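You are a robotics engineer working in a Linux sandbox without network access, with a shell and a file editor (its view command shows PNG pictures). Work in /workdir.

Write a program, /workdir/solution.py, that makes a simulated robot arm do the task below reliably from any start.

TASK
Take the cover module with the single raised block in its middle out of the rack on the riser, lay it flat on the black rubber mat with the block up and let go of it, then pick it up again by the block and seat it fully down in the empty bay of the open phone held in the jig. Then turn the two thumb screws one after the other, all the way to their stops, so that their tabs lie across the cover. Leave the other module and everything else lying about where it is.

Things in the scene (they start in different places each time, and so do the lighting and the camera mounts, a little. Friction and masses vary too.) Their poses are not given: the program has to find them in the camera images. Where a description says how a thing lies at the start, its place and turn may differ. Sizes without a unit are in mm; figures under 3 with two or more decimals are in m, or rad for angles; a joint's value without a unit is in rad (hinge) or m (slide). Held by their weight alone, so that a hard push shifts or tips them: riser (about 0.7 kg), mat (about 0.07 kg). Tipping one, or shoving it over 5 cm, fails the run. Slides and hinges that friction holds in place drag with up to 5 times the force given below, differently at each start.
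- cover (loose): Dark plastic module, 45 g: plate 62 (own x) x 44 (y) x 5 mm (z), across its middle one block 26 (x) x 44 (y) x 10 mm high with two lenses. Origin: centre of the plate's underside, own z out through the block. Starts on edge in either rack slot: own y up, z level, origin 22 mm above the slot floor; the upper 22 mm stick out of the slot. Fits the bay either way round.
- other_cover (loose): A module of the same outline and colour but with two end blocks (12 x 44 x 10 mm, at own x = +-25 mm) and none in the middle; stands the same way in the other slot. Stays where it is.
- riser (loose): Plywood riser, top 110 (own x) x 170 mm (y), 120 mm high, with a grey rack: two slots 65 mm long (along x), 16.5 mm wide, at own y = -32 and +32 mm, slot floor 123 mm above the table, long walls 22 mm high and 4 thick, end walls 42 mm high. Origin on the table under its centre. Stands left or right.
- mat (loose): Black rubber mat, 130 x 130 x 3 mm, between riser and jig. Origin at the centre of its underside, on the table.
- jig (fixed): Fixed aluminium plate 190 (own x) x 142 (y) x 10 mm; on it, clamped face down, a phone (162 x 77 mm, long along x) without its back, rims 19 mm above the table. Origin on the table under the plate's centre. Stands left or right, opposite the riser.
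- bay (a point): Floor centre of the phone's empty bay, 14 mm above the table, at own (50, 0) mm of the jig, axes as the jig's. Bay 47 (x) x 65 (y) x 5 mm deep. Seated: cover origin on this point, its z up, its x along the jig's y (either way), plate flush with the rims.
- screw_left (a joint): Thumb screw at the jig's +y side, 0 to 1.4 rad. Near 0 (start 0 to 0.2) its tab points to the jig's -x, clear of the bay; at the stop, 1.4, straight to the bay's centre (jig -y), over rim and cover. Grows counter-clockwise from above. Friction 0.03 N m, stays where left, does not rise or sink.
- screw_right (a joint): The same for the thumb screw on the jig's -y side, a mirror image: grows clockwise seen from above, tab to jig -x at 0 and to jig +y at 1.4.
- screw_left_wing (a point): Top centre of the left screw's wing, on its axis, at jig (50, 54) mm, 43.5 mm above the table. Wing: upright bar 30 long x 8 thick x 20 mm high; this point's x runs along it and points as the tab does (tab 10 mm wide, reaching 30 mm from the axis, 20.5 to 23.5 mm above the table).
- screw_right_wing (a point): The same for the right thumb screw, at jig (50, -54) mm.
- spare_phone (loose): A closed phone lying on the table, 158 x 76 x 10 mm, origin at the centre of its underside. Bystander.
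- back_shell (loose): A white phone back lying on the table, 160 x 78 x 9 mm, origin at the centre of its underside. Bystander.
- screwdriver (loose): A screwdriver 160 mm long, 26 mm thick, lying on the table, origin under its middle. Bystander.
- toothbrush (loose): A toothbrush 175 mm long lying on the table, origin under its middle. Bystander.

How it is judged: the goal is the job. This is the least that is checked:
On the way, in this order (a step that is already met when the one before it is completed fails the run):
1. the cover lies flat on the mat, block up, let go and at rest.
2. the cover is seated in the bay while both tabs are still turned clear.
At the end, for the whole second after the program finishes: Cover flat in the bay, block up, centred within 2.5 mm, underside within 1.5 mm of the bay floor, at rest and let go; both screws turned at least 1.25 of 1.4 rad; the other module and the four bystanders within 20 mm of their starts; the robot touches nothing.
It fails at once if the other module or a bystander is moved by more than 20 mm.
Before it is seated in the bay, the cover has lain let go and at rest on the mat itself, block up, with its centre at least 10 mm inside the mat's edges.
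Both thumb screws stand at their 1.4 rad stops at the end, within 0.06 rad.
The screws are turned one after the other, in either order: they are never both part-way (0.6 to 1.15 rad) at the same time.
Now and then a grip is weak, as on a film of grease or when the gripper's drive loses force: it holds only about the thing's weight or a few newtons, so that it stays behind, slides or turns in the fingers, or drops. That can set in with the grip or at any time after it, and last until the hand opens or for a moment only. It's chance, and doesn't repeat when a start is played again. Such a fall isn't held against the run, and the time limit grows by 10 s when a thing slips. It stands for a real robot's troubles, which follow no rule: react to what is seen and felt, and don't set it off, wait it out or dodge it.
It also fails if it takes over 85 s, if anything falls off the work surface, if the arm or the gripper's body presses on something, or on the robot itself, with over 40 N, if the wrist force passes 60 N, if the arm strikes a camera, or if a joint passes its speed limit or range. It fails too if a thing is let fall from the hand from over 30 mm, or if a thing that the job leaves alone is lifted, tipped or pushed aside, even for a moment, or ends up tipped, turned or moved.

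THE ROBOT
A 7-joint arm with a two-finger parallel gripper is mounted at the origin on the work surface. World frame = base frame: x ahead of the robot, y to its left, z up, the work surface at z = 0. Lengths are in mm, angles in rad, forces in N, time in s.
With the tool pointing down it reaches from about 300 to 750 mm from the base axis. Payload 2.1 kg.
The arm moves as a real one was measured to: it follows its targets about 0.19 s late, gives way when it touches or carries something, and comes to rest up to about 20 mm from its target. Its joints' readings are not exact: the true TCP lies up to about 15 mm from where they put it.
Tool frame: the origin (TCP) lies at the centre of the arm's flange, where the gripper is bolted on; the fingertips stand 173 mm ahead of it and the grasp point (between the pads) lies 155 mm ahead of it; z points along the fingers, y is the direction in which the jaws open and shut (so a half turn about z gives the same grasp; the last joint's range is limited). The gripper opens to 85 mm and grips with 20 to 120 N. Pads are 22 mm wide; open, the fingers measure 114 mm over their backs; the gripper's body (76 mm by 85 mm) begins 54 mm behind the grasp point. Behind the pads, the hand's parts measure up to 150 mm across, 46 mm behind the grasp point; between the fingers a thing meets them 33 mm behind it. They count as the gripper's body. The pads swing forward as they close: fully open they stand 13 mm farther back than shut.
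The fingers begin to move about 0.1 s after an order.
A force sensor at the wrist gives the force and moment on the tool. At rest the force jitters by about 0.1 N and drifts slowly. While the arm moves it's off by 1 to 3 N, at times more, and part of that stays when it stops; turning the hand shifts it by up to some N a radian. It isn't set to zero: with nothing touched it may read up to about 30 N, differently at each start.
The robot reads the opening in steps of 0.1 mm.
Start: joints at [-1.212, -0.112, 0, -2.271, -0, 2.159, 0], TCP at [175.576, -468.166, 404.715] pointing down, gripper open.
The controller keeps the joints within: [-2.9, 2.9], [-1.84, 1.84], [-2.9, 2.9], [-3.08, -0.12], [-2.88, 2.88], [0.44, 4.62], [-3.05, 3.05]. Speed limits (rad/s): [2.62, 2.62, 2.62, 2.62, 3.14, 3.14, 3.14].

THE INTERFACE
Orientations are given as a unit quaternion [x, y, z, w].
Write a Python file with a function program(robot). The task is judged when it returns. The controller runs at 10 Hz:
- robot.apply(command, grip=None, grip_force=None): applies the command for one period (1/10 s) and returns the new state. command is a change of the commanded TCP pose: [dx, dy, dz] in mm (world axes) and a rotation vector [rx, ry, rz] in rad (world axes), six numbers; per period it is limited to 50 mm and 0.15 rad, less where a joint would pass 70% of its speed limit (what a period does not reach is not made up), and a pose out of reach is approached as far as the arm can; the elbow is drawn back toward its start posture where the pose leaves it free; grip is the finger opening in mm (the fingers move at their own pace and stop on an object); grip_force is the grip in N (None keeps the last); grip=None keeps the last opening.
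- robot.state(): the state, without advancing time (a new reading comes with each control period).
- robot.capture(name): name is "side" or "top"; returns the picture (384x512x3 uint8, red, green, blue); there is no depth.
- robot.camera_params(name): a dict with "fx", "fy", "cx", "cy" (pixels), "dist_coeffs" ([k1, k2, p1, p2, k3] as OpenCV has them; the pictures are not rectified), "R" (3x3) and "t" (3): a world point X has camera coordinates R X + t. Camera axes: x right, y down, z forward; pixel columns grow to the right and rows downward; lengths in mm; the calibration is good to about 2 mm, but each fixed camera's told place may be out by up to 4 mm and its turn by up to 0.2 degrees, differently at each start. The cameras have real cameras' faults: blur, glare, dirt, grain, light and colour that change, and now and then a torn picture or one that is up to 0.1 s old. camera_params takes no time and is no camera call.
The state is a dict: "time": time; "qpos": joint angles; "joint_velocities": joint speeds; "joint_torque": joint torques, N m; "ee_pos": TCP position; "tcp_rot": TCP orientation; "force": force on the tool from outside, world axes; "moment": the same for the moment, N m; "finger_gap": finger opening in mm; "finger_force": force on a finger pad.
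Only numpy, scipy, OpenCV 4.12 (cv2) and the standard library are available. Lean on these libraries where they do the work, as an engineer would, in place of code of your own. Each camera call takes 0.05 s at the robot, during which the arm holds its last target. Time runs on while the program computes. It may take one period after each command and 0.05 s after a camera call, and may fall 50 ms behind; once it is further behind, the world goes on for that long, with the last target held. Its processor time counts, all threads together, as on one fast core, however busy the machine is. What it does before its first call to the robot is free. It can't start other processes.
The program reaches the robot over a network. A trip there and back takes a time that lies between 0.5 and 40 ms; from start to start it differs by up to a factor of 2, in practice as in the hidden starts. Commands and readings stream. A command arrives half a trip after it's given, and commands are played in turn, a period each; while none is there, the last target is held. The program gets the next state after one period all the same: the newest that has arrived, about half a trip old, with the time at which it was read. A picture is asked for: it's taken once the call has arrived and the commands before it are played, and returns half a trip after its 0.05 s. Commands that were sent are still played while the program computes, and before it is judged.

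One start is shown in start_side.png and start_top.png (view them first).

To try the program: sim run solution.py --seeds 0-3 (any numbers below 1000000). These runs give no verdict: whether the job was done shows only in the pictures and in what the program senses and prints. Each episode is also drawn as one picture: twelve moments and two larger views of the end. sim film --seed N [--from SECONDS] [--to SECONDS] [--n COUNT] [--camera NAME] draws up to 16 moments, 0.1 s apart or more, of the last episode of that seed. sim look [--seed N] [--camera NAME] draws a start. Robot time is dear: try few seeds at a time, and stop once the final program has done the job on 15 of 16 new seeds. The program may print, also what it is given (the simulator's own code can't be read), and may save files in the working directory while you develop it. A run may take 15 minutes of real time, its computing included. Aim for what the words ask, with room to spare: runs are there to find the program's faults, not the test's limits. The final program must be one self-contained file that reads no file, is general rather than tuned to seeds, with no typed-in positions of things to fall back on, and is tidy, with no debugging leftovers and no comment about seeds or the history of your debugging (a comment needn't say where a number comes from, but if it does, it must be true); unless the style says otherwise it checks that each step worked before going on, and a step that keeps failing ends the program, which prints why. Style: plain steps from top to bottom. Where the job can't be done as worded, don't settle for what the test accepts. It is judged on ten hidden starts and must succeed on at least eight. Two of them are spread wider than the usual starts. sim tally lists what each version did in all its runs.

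View /workdir/start_side.png

View /workdir/start_top.png

```bash
cd /workdir; ls -la; sim --help; sim run --help; sim look --help; sim film --help; python3 -V; nproc
```

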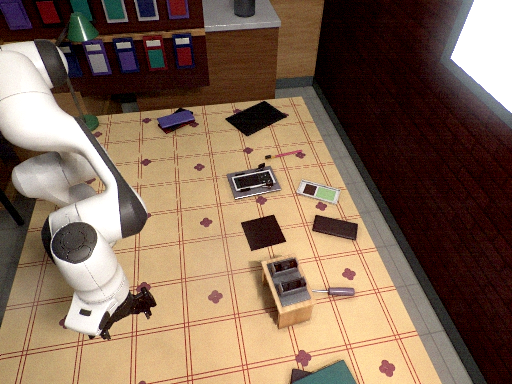

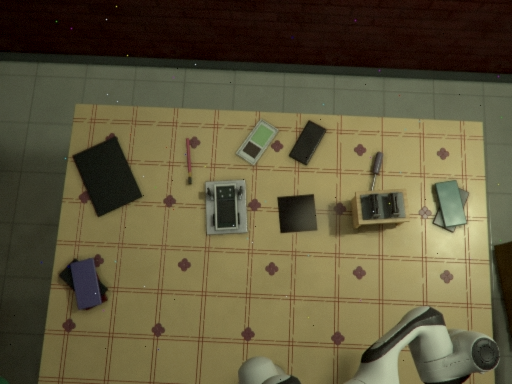

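```text
total 652
drwxr-xr-x  3 agent agent   4096 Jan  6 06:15 .
drwxr-xr-x 23 root  root    4096 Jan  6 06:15 ..
drwxr-xr-x  2 agent agent   4096 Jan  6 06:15 pics
-rw-r--r--  1 agent agent 379133 Jan  1  1970 start_side.png
-rw-r--r--  1 agent agent 270792 Jan  1  1970 start_top.png
usage: sim [-h] {run,look,film,tally} ...

positional arguments:
  {run,look,film,tally}

options:
  -h, --help            show this help message and exit
usage: sim run [-h] [--seeds SEEDS] [--film] program

positional arguments:
  program

options:
  -h, --help     show this help message and exit
  --seeds SEEDS
  --film
usage: sim look [-h] [--seed SEED] [--camera CAMERA]

options:
  -h, --help       show this help message and exit
  --seed SEED
  --camera CAMERA
usage: sim film [-h] [--seed SEED] [--from START] [--to STOP] [--n N]
                [--camera CAMERA]

options:
  -h, --help       show this help message and exit
  --seed SEED
  --from START
  --to STOP
  --n N
  --camera CAMERA
Python 3.13.15
4
```

```bash
cd /workdir; ls -la pics; for s in 0 1 2 3; do sim look --seed $s; done; ls -la . pics; sim tally; python3 -c "import cv2,scipy,numpy;print(cv2.__version__,scipy.__version__,numpy.__version__)"; pip list 2>/dev/null; which gcc g++
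```

```bash
cd /workdir; python3 -c "
import cv2,numpy as np
a=cv2.imread('start_top.png');b=cv2.imread('start_side.png')
print(a.shape)
A=cv2.resize(a[160:250,190:420],None,fx=6,fy=6,interpolation=cv2.INTER_CUBIC)
B=cv2.resize(b[150:340,170:400],None,fx=6,fy=6,interpolation=cv2.INTER_CUBIC)
cv2.imwrite('/tmp/z.png',np.vstack([A,B]))"
```

View /tmp/z.png

```text
total 8
drwxr-xr-x 2 agent agent 4096 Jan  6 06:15 .
drwxr-xr-x 3 agent agent 4096 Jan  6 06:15 ..
picture: /workdir/pics/look_1.png
picture: /workdir/pics/look_2.png
picture: /workdir/pics/look_3.png
picture: /workdir/pics/look_4.png
.:
total 652
drwxr-xr-x  3 agent agent   4096 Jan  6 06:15 .
drwxr-xr-x 23 root  root    4096 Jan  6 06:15 ..
drwxr-xr-x  2 agent agent   4096 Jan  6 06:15 pics
-rw-r--r--  1 agent agent 379133 Jan  1  1970 start_side.png
-rw-r--r--  1 agent agent 270792 Jan  1  1970 start_top.png

pics:
total 1232
drwxr-xr-x 2 agent agent   4096 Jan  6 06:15 .
drwxr-xr-x 3 agent agent   4096 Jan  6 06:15 ..
-rw-r--r-- 1 agent agent 308336 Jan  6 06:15 look_1.png
-rw-r--r-- 1 agent agent 329770 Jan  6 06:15 look_2.png
-rw-r--r-- 1 agent agent 290587 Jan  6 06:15 look_3.png
-rw-r--r-- 1 agent agent 318176 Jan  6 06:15 look_4.png
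no runs yet
4.12.0 1.16.1 2.3.5
which: no gcc in (/usr/local/sbin:/usr/local/bin:/usr/sbin:/usr/bin:/sbin:/bin)
which: no g++ in (/usr/local/sbin:/usr/local/bin:/usr/sbin:/usr/bin:/sbin:/bin)
```

```text
(384, 512, 3)
```

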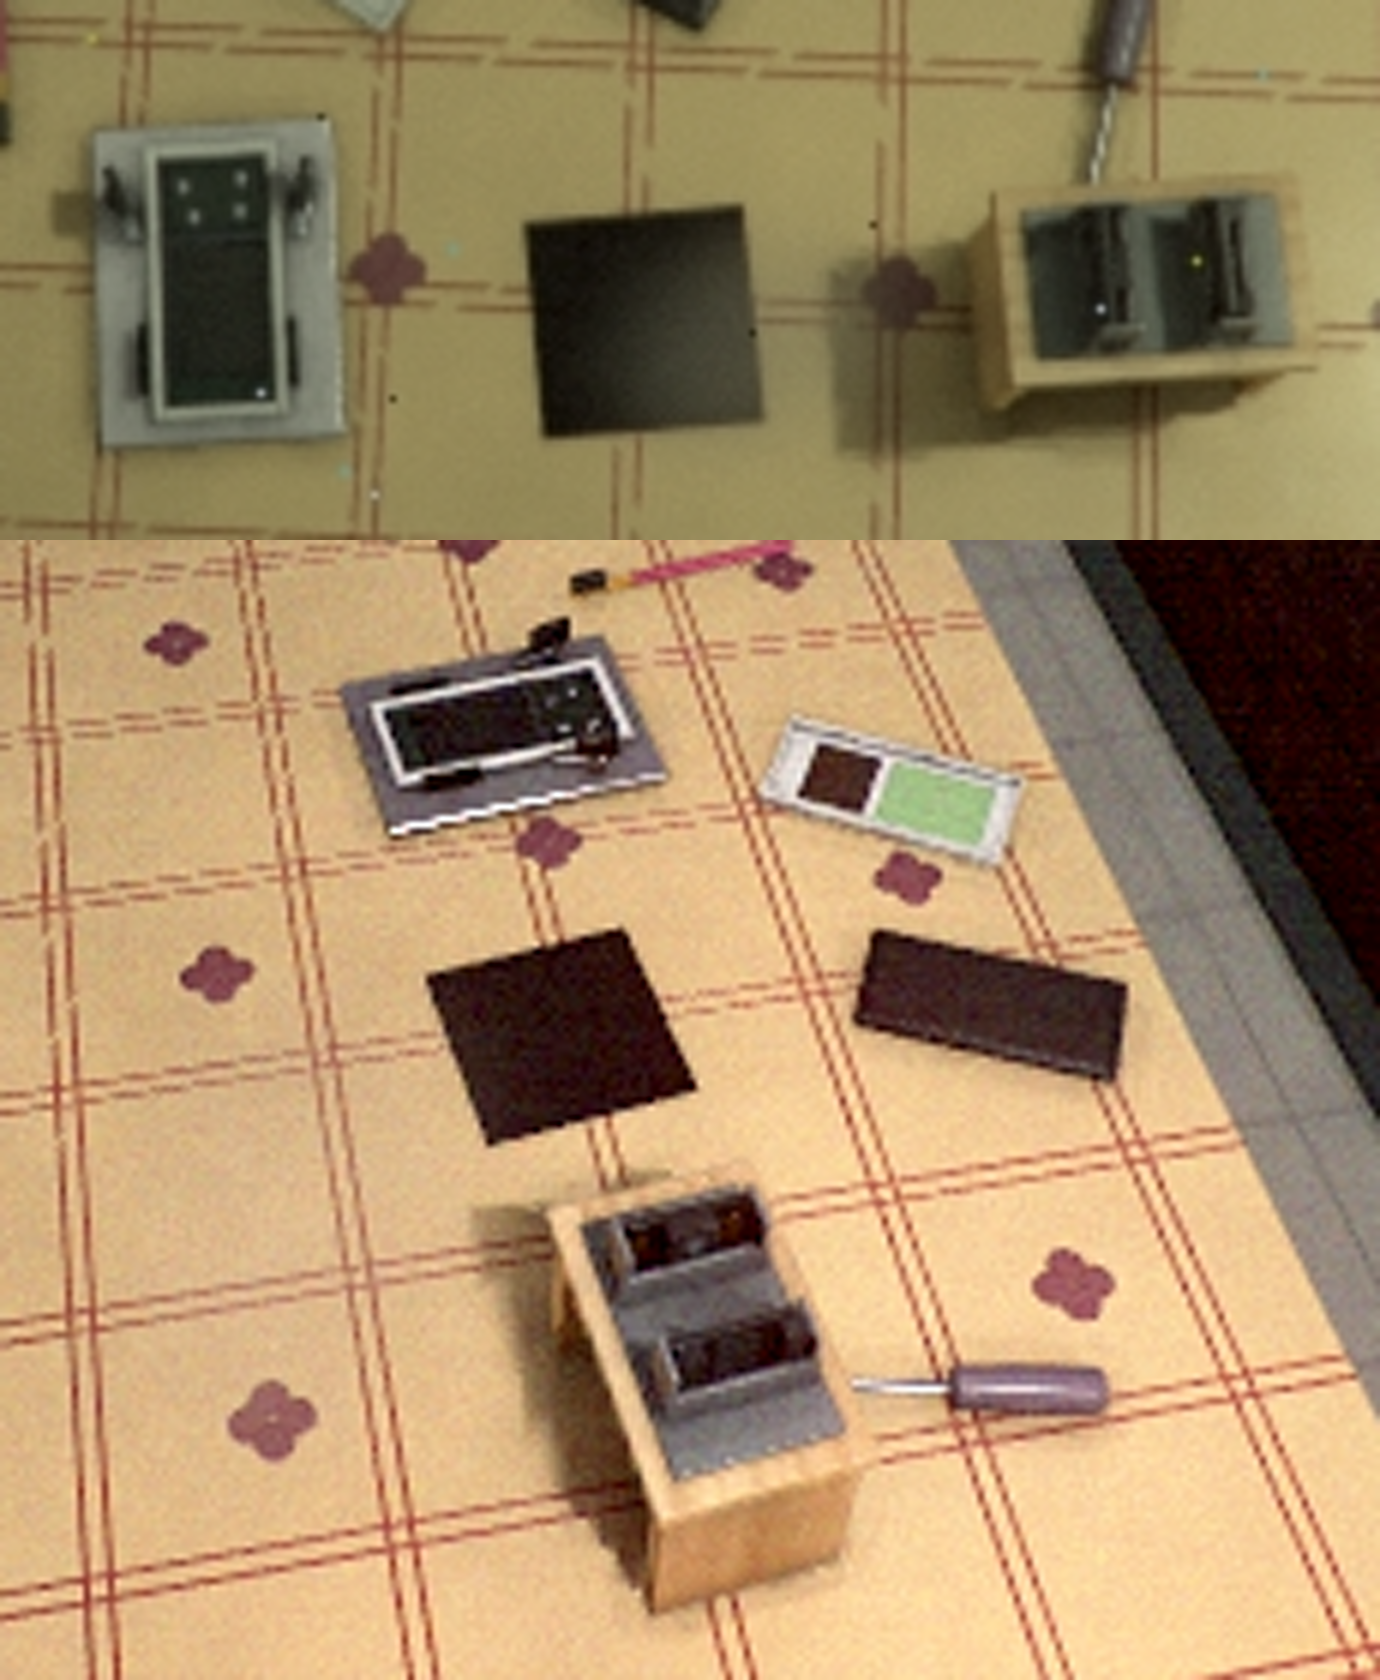

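View /workdir/pics/look_1.png

View /workdir/pics/look_2.png

```bash
cd /workdir; sim look --seed 1 --camera top;  sim look --seed 1 --camera foo; python3 -c "
import cv2,glob
for f in sorted(glob.glob('pics/*')): print(f,cv2.imread(f).shape)"
```

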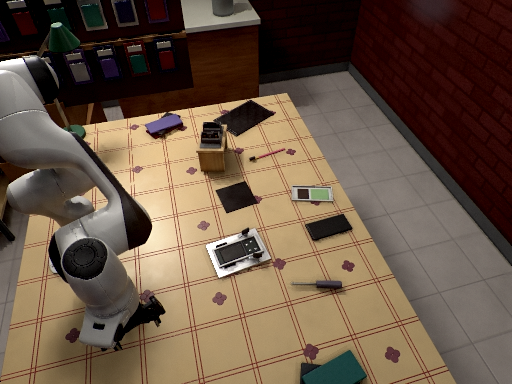

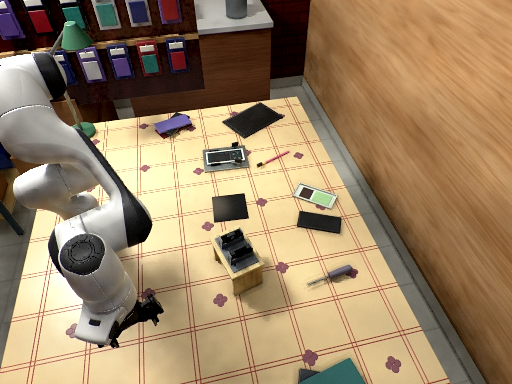

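```text
picture: /workdir/pics/look_5.png
pics/look_1.png (384, 512, 3)
pics/look_2.png (384, 512, 3)
pics/look_3.png (384, 512, 3)
pics/look_4.png (384, 512, 3)
pics/look_5.png (384, 512, 3)
refused: cameras: side, top
```

```bash
cd /workdir; mkdir -p data dev; cat > dev/grab.py <<'E'
import numpy as np, pickle, glob, time
def program(robot):
    d={'state':robot.state(),'cam':{n:robot.camera_params(n) for n in ('side','top')},'side':[],'top':[]}
    for i in range(7):
        for n in ('side','top'): d[n].append(robot.capture(n))
    print(robot.state())
    import hashlib
    k=len(glob.glob('data/g_*.pkl'))
    name='data/g_%s.pkl'%hashlib.md5(np.array(d['cam']['top']['t']).tobytes()).hexdigest()[:6]
    pickle.dump(d,open(name,'wb')); print(name)
    print(d['cam'])
E
time sim run dev/grab.py --seeds 0-3; ls data pics
```

```text
seed 0: ran (2.02 s)
  peaks (forces smoothed over 0.04 s; joint_speed as a share of its limit): {'wrist_N': 0.04, 'joint_speed': 0.0}
  printed:
    {'time': 0.7167, 'qpos': array([-1.21200203e+00, -1.09219073e-01,  2.78936682e-06, -2.27144037e+00,
            1.55846007e-06,  2.15923258e+00,  1.03280212e-06]), 'joint_velocities': array([ 0.00206585, -0.00214881,  0.00032772, -0.00129862, -0.00180519,
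            0.00197667, -0.00029521]), 'joint_torque': array([-4.52162729e-03, -2.72200171e+01, -9.07246482e-02,  2.31383952e+01,
            7.47199062e-01,  2.47029325e+00,  2.90961569e-02]), 'ee_pos': array([ 175.58029611, -468.17628714,  403.23729805]), 'tcp_rot': array([ 0.82193168, -0.56958413, -0.00122798, -0.00085157]), 'force': array([  7.20329434,  14.19400291, -23.72810534]), 'moment': array([ 0.45114553, -0.01136297,  0.12800347]), 'finger_force': 0.0, 'finger_gap': 85.375}
    data/g_66bf48.pkl
    {'side': {'fx': 369.616, 'fy': 369.728, 'cx': 258.42266666666666, 'cy': 193.20133333333334, 'dist_coeffs': array([ 5.900e-03, -4.444e-02, -1.500e-04, -7.000e-05,  3.001e-02]), 'R': array([[ 0.96455922, -0.26370035, -0.00936181],
           [-0.20119035, -0.71202877, -0.67270905],
           [ 0.17072774,  0.65075122, -0.73984788]]), 't': array([-568.02169418,  191.50192551, 1295.92818459])}, 'top': {'fx': 487.04, 'fy': 487.04, 'cx': 267.65999999999997, 'cy': 199.82000000000002, 'dist_coeffs': array([-0.0148,  0.    ,  0.    ,  0.    ,  0.    ]), 'R': array([[ 2.10536878e-02, -9.99771770e-01,  3.62631016e-03],
           [-9.79421223e-01, -2.13530810e-02, -2.00694081e-01],
           [ 2.00725709e-01,  6.73665386e-04, -9.79647251e-01]]), 't': array([ -10.20738648,  595.66837306, 1575.16605276])}}
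seed 1: ran (2.02 s)
  peaks (forces smoothed over 0.04 s; joint_speed as a share of its limit): {'wrist_N': 0.04, 'joint_speed': 0.0}
  printed:
    {'time': 0.725, 'qpos': array([-1.21200192e+00, -1.09220515e-01,  1.68090926e-06, -2.27143928e+00,
           -1.53430909e-06,  2.15923092e+00,  1.37333080e-06]), 'joint_velocities': array([ 0.00217458, -0.00326376,  0.00243754,  0.00200312,  0.00130884,
           -0.00056115,  0.00020287]), 'joint_torque': array([ -0.0411222 , -27.15069633,  -0.11700634,  23.09297058,
             0.68661303,   2.46880198,  -0.06947165]), 'ee_pos': array([ 175.57970333, -468.17650377,  403.23836372]), 'tcp_rot': array([ 0.82193179, -0.56958398, -0.00122832, -0.00085032]), 'force': array([  2.14339306, -13.32994353,  -6.27382497]), 'moment': array([0.02754261, 0.00030282, 0.02029616]), 'finger_force': 0.0, 'finger_gap': 85.375}
    data/g_c0d3a0.pkl
    {'side': {'fx': 369.616, 'fy': 369.728, 'cx': 258.42266666666666, 'cy': 193.20133333333334, 'dist_coeffs': array([ 5.900e-03, -4.444e-02, -1.500e-04, -7.000e-05,  3.001e-02]), 'R': array([[ 0.97488272, -0.22266408, -0.00493812],
           [-0.16670842, -0.71483248, -0.67913388],
           [ 0.14768879,  0.66289911, -0.73399782]]), 't': array([-557.97764063,  181.51407785, 1304.31212546])}, 'top': {'fx': 487.04, 'fy': 487.04, 'cx': 267.65999999999997, 'cy': 199.82000000000002, 'dist_coeffs': array([-0.0148,  0.    ,  0.    ,  0.    ,  0.    ]), 'R': array([[-8.58243710e-02, -9.96310221e-01, -3.46671949e-04],
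           [-9.74888698e-01,  8.40508296e-02, -2.06221929e-01],
           [ 2.05490154e-01, -1.73609008e-02, -9.78505184e-01]]), 't': array([  44.97693456,  600.19911937, 1555.81916124])}}
seed 2: ran (2.02 s)
  peaks (forces smoothed over 0.04 s; joint_speed as a share of its limit): {'wrist_N': 0.04, 'joint_speed': 0.0}
  printed:
    {'time': 0.7167, 'qpos': array([-1.21200167e+00, -1.09219768e-01, -9.25411788e-07, -2.27144086e+00,
           -2.37433427e-06,  2.15923160e+00, -1.90955614e-06]), 'joint_velocities': array([-0.00053084, -0.00040276,  0.00019408, -0.00423857, -0.00186424,
            0.00212202, -0.00174671]), 'joint_torque': array([  0.04902386, -27.15032104,  -0.12089857,  23.12144297,
             0.67578555,   2.43992619,   0.04437134]), 'ee_pos': array([ 175.57846189, -468.17667804,  403.23733735]), 'tcp_rot': array([ 0.82193219, -0.5695834 , -0.00122911, -0.00085062]), 'force': array([ -0.62930247,  -5.1974864 , -20.48385733]), 'moment': array([ 0.11850554, -0.30363799,  0.0750768 ]), 'finger_force': 0.0, 'finger_gap': 85.375}
    data/g_590855.pkl
    {'side': {'fx': 369.616, 'fy': 369.728, 'cx': 258.42266666666666, 'cy': 193.20133333333334, 'dist_coeffs': array([ 5.900e-03, -4.444e-02, -1.500e-04, -7.000e-05,  3.001e-02]), 'R': array([[ 0.97290961, -0.23046632,  0.01822541],
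           [-0.15589479, -0.71223112, -0.68441482],
           [ 0.17071527,  0.66303251, -0.728865  ]]), 't': array([-571.67361405,  195.09990192, 1292.00831426])}, 'top': {'fx': 487.04, 'fy': 487.04, 'cx': 267.65999999999997, 'cy': 199.82000000000002, 'dist_coeffs': array([-0.0148,  0.    ,  0.    ,  0.    ,  0.    ]), 'R': array([[ 1.08659600e-01, -9.94079016e-01,  2.60609882e-05],
           [-9.73539278e-01, -1.06419769e-01, -2.02227861e-01],
           [ 2.01033247e-01,  2.19486272e-02, -9.79338497e-01]]), 't': array([ -35.16601393,  590.35381237, 1557.98188867])}}
seed 3: ran (2.02 s)
  peaks (forces smoothed over 0.04 s; joint_speed as a share of its limit): {'wrist_N': 0.04, 'joint_speed': 0.0}
  printed:
    {'time': 0.725, 'qpos': array([-1.21199983e+00, -1.09218391e-01, -8.54245240e-08, -2.27143724e+00,
            1.65086545e-07,  2.15923023e+00,  7.89048077e-07]), 'joint_velocities': array([-0.00238045,  0.00381252, -0.00126209, -0.00347836,  0.00151625,
            0.00142204,  0.00106192]), 'joint_torque': array([ 5.19622225e-02, -2.71971656e+01, -1.53343338e-01,  2.30559788e+01,
            7.18740379e-01,  2.51483958e+00,  1.08161997e-02]), 'ee_pos': array([ 175.58012208, -468.17698035,  403.23816736]), 'tcp_rot': array([ 0.82193178, -0.56958398, -0.00122818, -0.00085119]), 'force': array([ 6.63244567, -0.10669347,  0.44197248]), 'moment': array([-0.00119093, -0.08008571,  0.04918382]), 'finger_force': 0.0, 'finger_gap': 85.375}
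    data/g_7f1436.pkl
    {'side': {'fx': 369.616, 'fy': 369.728, 'cx': 258.42266666666666, 'cy': 193.20133333333334, 'dist_coeffs': array([ 5.900e-03, -4.444e-02, -1.500e-04, -7.000e-05,  3.001e-02]), 'R': array([[ 0.97758704, -0.21031102,  0.009636  ],
           [-0.14847954, -0.7211789 , -0.6766497 ],
           [ 0.14925617,  0.66005323, -0.73624203]]), 't': array([-562.78373723,  171.95415199, 1293.56124161])}, 'top': {'fx': 487.04, 'fy': 487.04, 'cx': 267.65999999999997, 'cy': 199.82000000000002, 'dist_coeffs': array([-0.0148,  0.    ,  0.    ,  0.    ,  0.    ]), 'R': array([[ 0.01466287, -0.9998905 , -0.00199792],
           [-0.98510983, -0.01410374, -0.17134676],
           [ 0.17129982,  0.00448061, -0.98520876]]), 't': array([ -10.93109784,  577.56726968, 1603.28252047])}}
4 run
data:
g_590855.pkl
g_66bf48.pkl
g_7f1436.pkl
g_c0d3a0.pkl

pics:
look_1.png
look_2.png
look_3.png
look_4.png
look_5.png

real	0m14.095s
user	0m0.053s
sys	0m0.012s
```

```bash
cd /workdir; cat > dev/grab.py <<'E'
import numpy as np, pickle, hashlib
def program(robot):
    d={'state':robot.state(),'cam':{n:robot.camera_params(n) for n in ('side','top')},'side':[],'top':[]}
    for i in range(7):
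        for n in ('side','top'): d[n].append(robot.capture(n))
    name='data/g_%s.pkl'%hashlib.md5(np.array(d['cam']['top']['t']).tobytes()).hexdigest()[:6]
    pickle.dump(d,open(name,'wb')); print(name)
E
cd data; mv g_66bf48.pkl s0.pkl; mv g_c0d3a0.pkl s1.pkl; mv g_590855.pkl s2.pkl; mv g_7f1436.pkl s3.pkl; cd ..
sim run dev/grab.py --seeds 4-19 > /tmp/o.txt; python3 - <<'E'
import re,os
t=open('/tmp/o.txt').read()
for s,f in re.findall(r'seed (\d+):.*?(data/g_\w+.pkl)',t,re.S): os.rename(f,f'data/s{s}.pkl')
import pickle,cv2,numpy as np
for n in('top','side'):
    ims=[]
    for s in range(20):
        d=pickle.load(open(f'data/s{s}.pkl','rb'))
        im=np.median(d[n],0).astype(np.uint8)
        im=im[100:290,110:450] if n=='top' else im[100:350,130:400]
        im=im.copy();cv2.putText(im,str(s),(2,14),0,.5,(255,255,255)); ims.append(im)
    cv2.imwrite(f'/tmp/{n}.png',np.vstack([np.hstack(ims[i:i+5]) for i in range(0,20,5)])[...,::-1])
E
```

View /tmp/top.png

View /tmp/side.png

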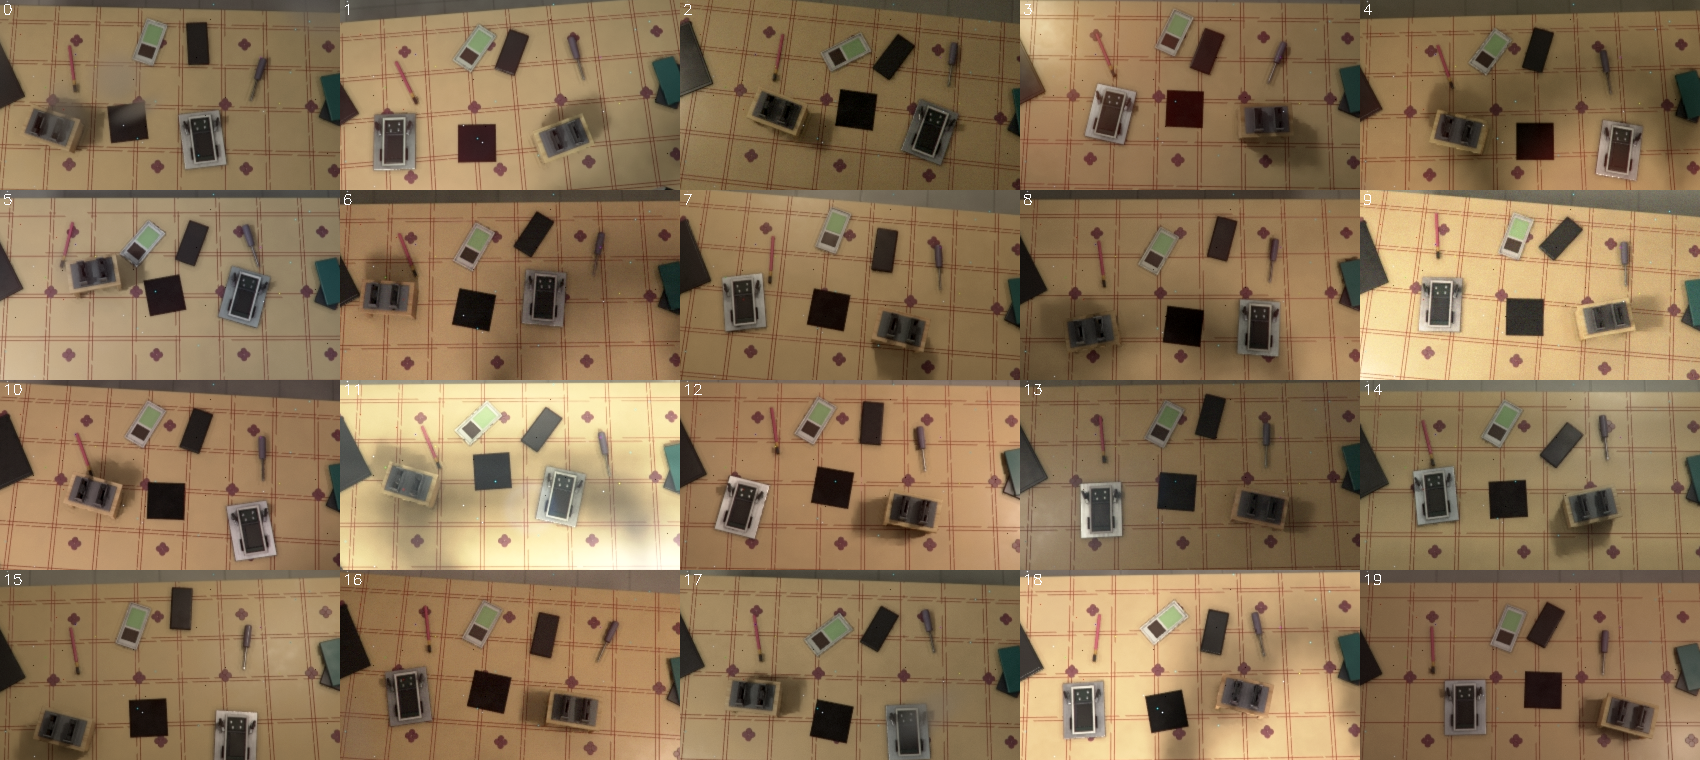

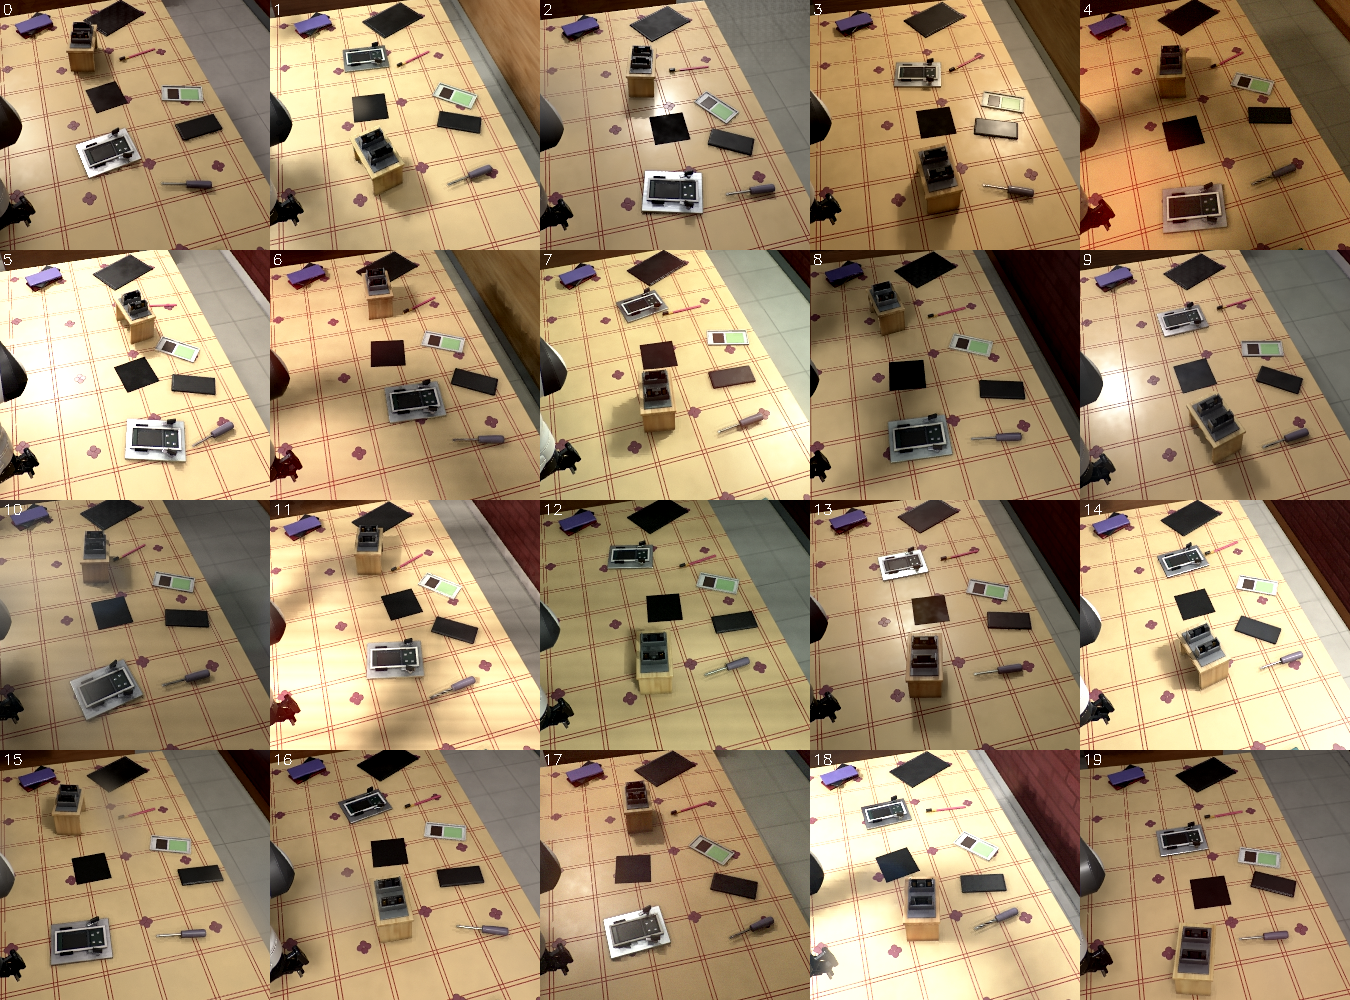

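```bash
cd /workdir; cat > dev/zoom.py <<'E'
import pickle,cv2,numpy as np
P={0:(53,128),1:(565,135),2:(779,112),3:(1268,122),4:(1458,132),5:(95,273),6:(388,297),7:(900,330),8:(1090,332),9:(1606,318),10:(95,495),11:(410,482),12:(912,510),13:(1260,508),14:(1590,507),15:(63,728),16:(573,708),17:(755,695),18:(1245,695),19:(1628,715)}
def ray(c,uv,z):
    K=np.array([[c['fx'],0,c['cx']],[0,c['fy'],c['cy']],[0,0,1]])
    p=cv2.undistortPoints(np.array([[uv]],float),K,c['dist_coeffs'])[0,0]
    d=c['R'].T@np.r_[p,1];o=-c['R'].T@c['t'];return o+d*(z-o[2])/d[2]
def proj(c,X):
    K=np.array([[c['fx'],0,c['cx']],[0,c['fy'],c['cy']],[0,0,1]])
    return cv2.projectPoints(np.array(X,float).reshape(-1,3),cv2.Rodrigues(c['R'])[0],c['t'],K,c['dist_coeffs'])[0][:,0]
if __name__=='__main__':
  T=[]
  for s in range(20):
    d=pickle.load(open(f'data/s{s}.pkl','rb'))
    u=(P[s][0]%340+110,P[s][1]%190+100);X=ray(d['cam']['top'],u,135);print(s,X.round())
    r=[]
    for n in('top','side'):
        im=np.mean(d[n],0).astype(np.float32);p=proj(d['cam'][n],X)[0].round().astype(int)
        c=im[p[1]-28:p[1]+28,p[0]-28:p[0]+28];c=(c/np.percentile(c,98)).clip(0,1)**.6*255
        r.append(cv2.resize(c,None,fx=7,fy=7,interpolation=cv2.INTER_CUBIC).clip(0,255))
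    r=np.hstack(r).astype(np.uint8);cv2.putText(r,str(s),(2,24),0,1,(255,0,0));T.append(r)
  for k in range(2):cv2.imwrite(f'/tmp/r{k}.png',np.vstack([np.hstack(T[i:i+2]) for i in range(k*8,k*8+8,2)])[...,::-1])
  for n in('top','side'):c=d['cam'][n];print(-c['R'].T@c['t'])
E
python3 dev/zoom.py
```

View /tmp/r0.png

View /tmp/r1.png

```text
0 [482. 332. 135.]
1 [ 457. -205.  135.]
2 [516. 207. 135.]
3 [ 495. -292.  135.]
4 [502. 185. 135.]
5 [635. 197. 135.]
6 [578. 341. 135.]
7 [ 476. -186.  135.]
8 [445. 285. 135.]
9 [ 531. -272.  135.]
10 [523. 227. 135.]
11 [555. 304. 135.]
12 [ 477. -217.  135.]
13 [ 482. -244.  135.]
14 [ 512. -205.  135.]
15 [418. 305. 135.]
16 [ 485. -223.  135.]
17 [490. 267. 135.]
18 [ 489. -210.  135.]
19 [ 455. -351.  135.]
[ 288.88697585    1.79779071 1669.72857478]
[ 373.53237176 -859.02841018 1079.84157468]
```

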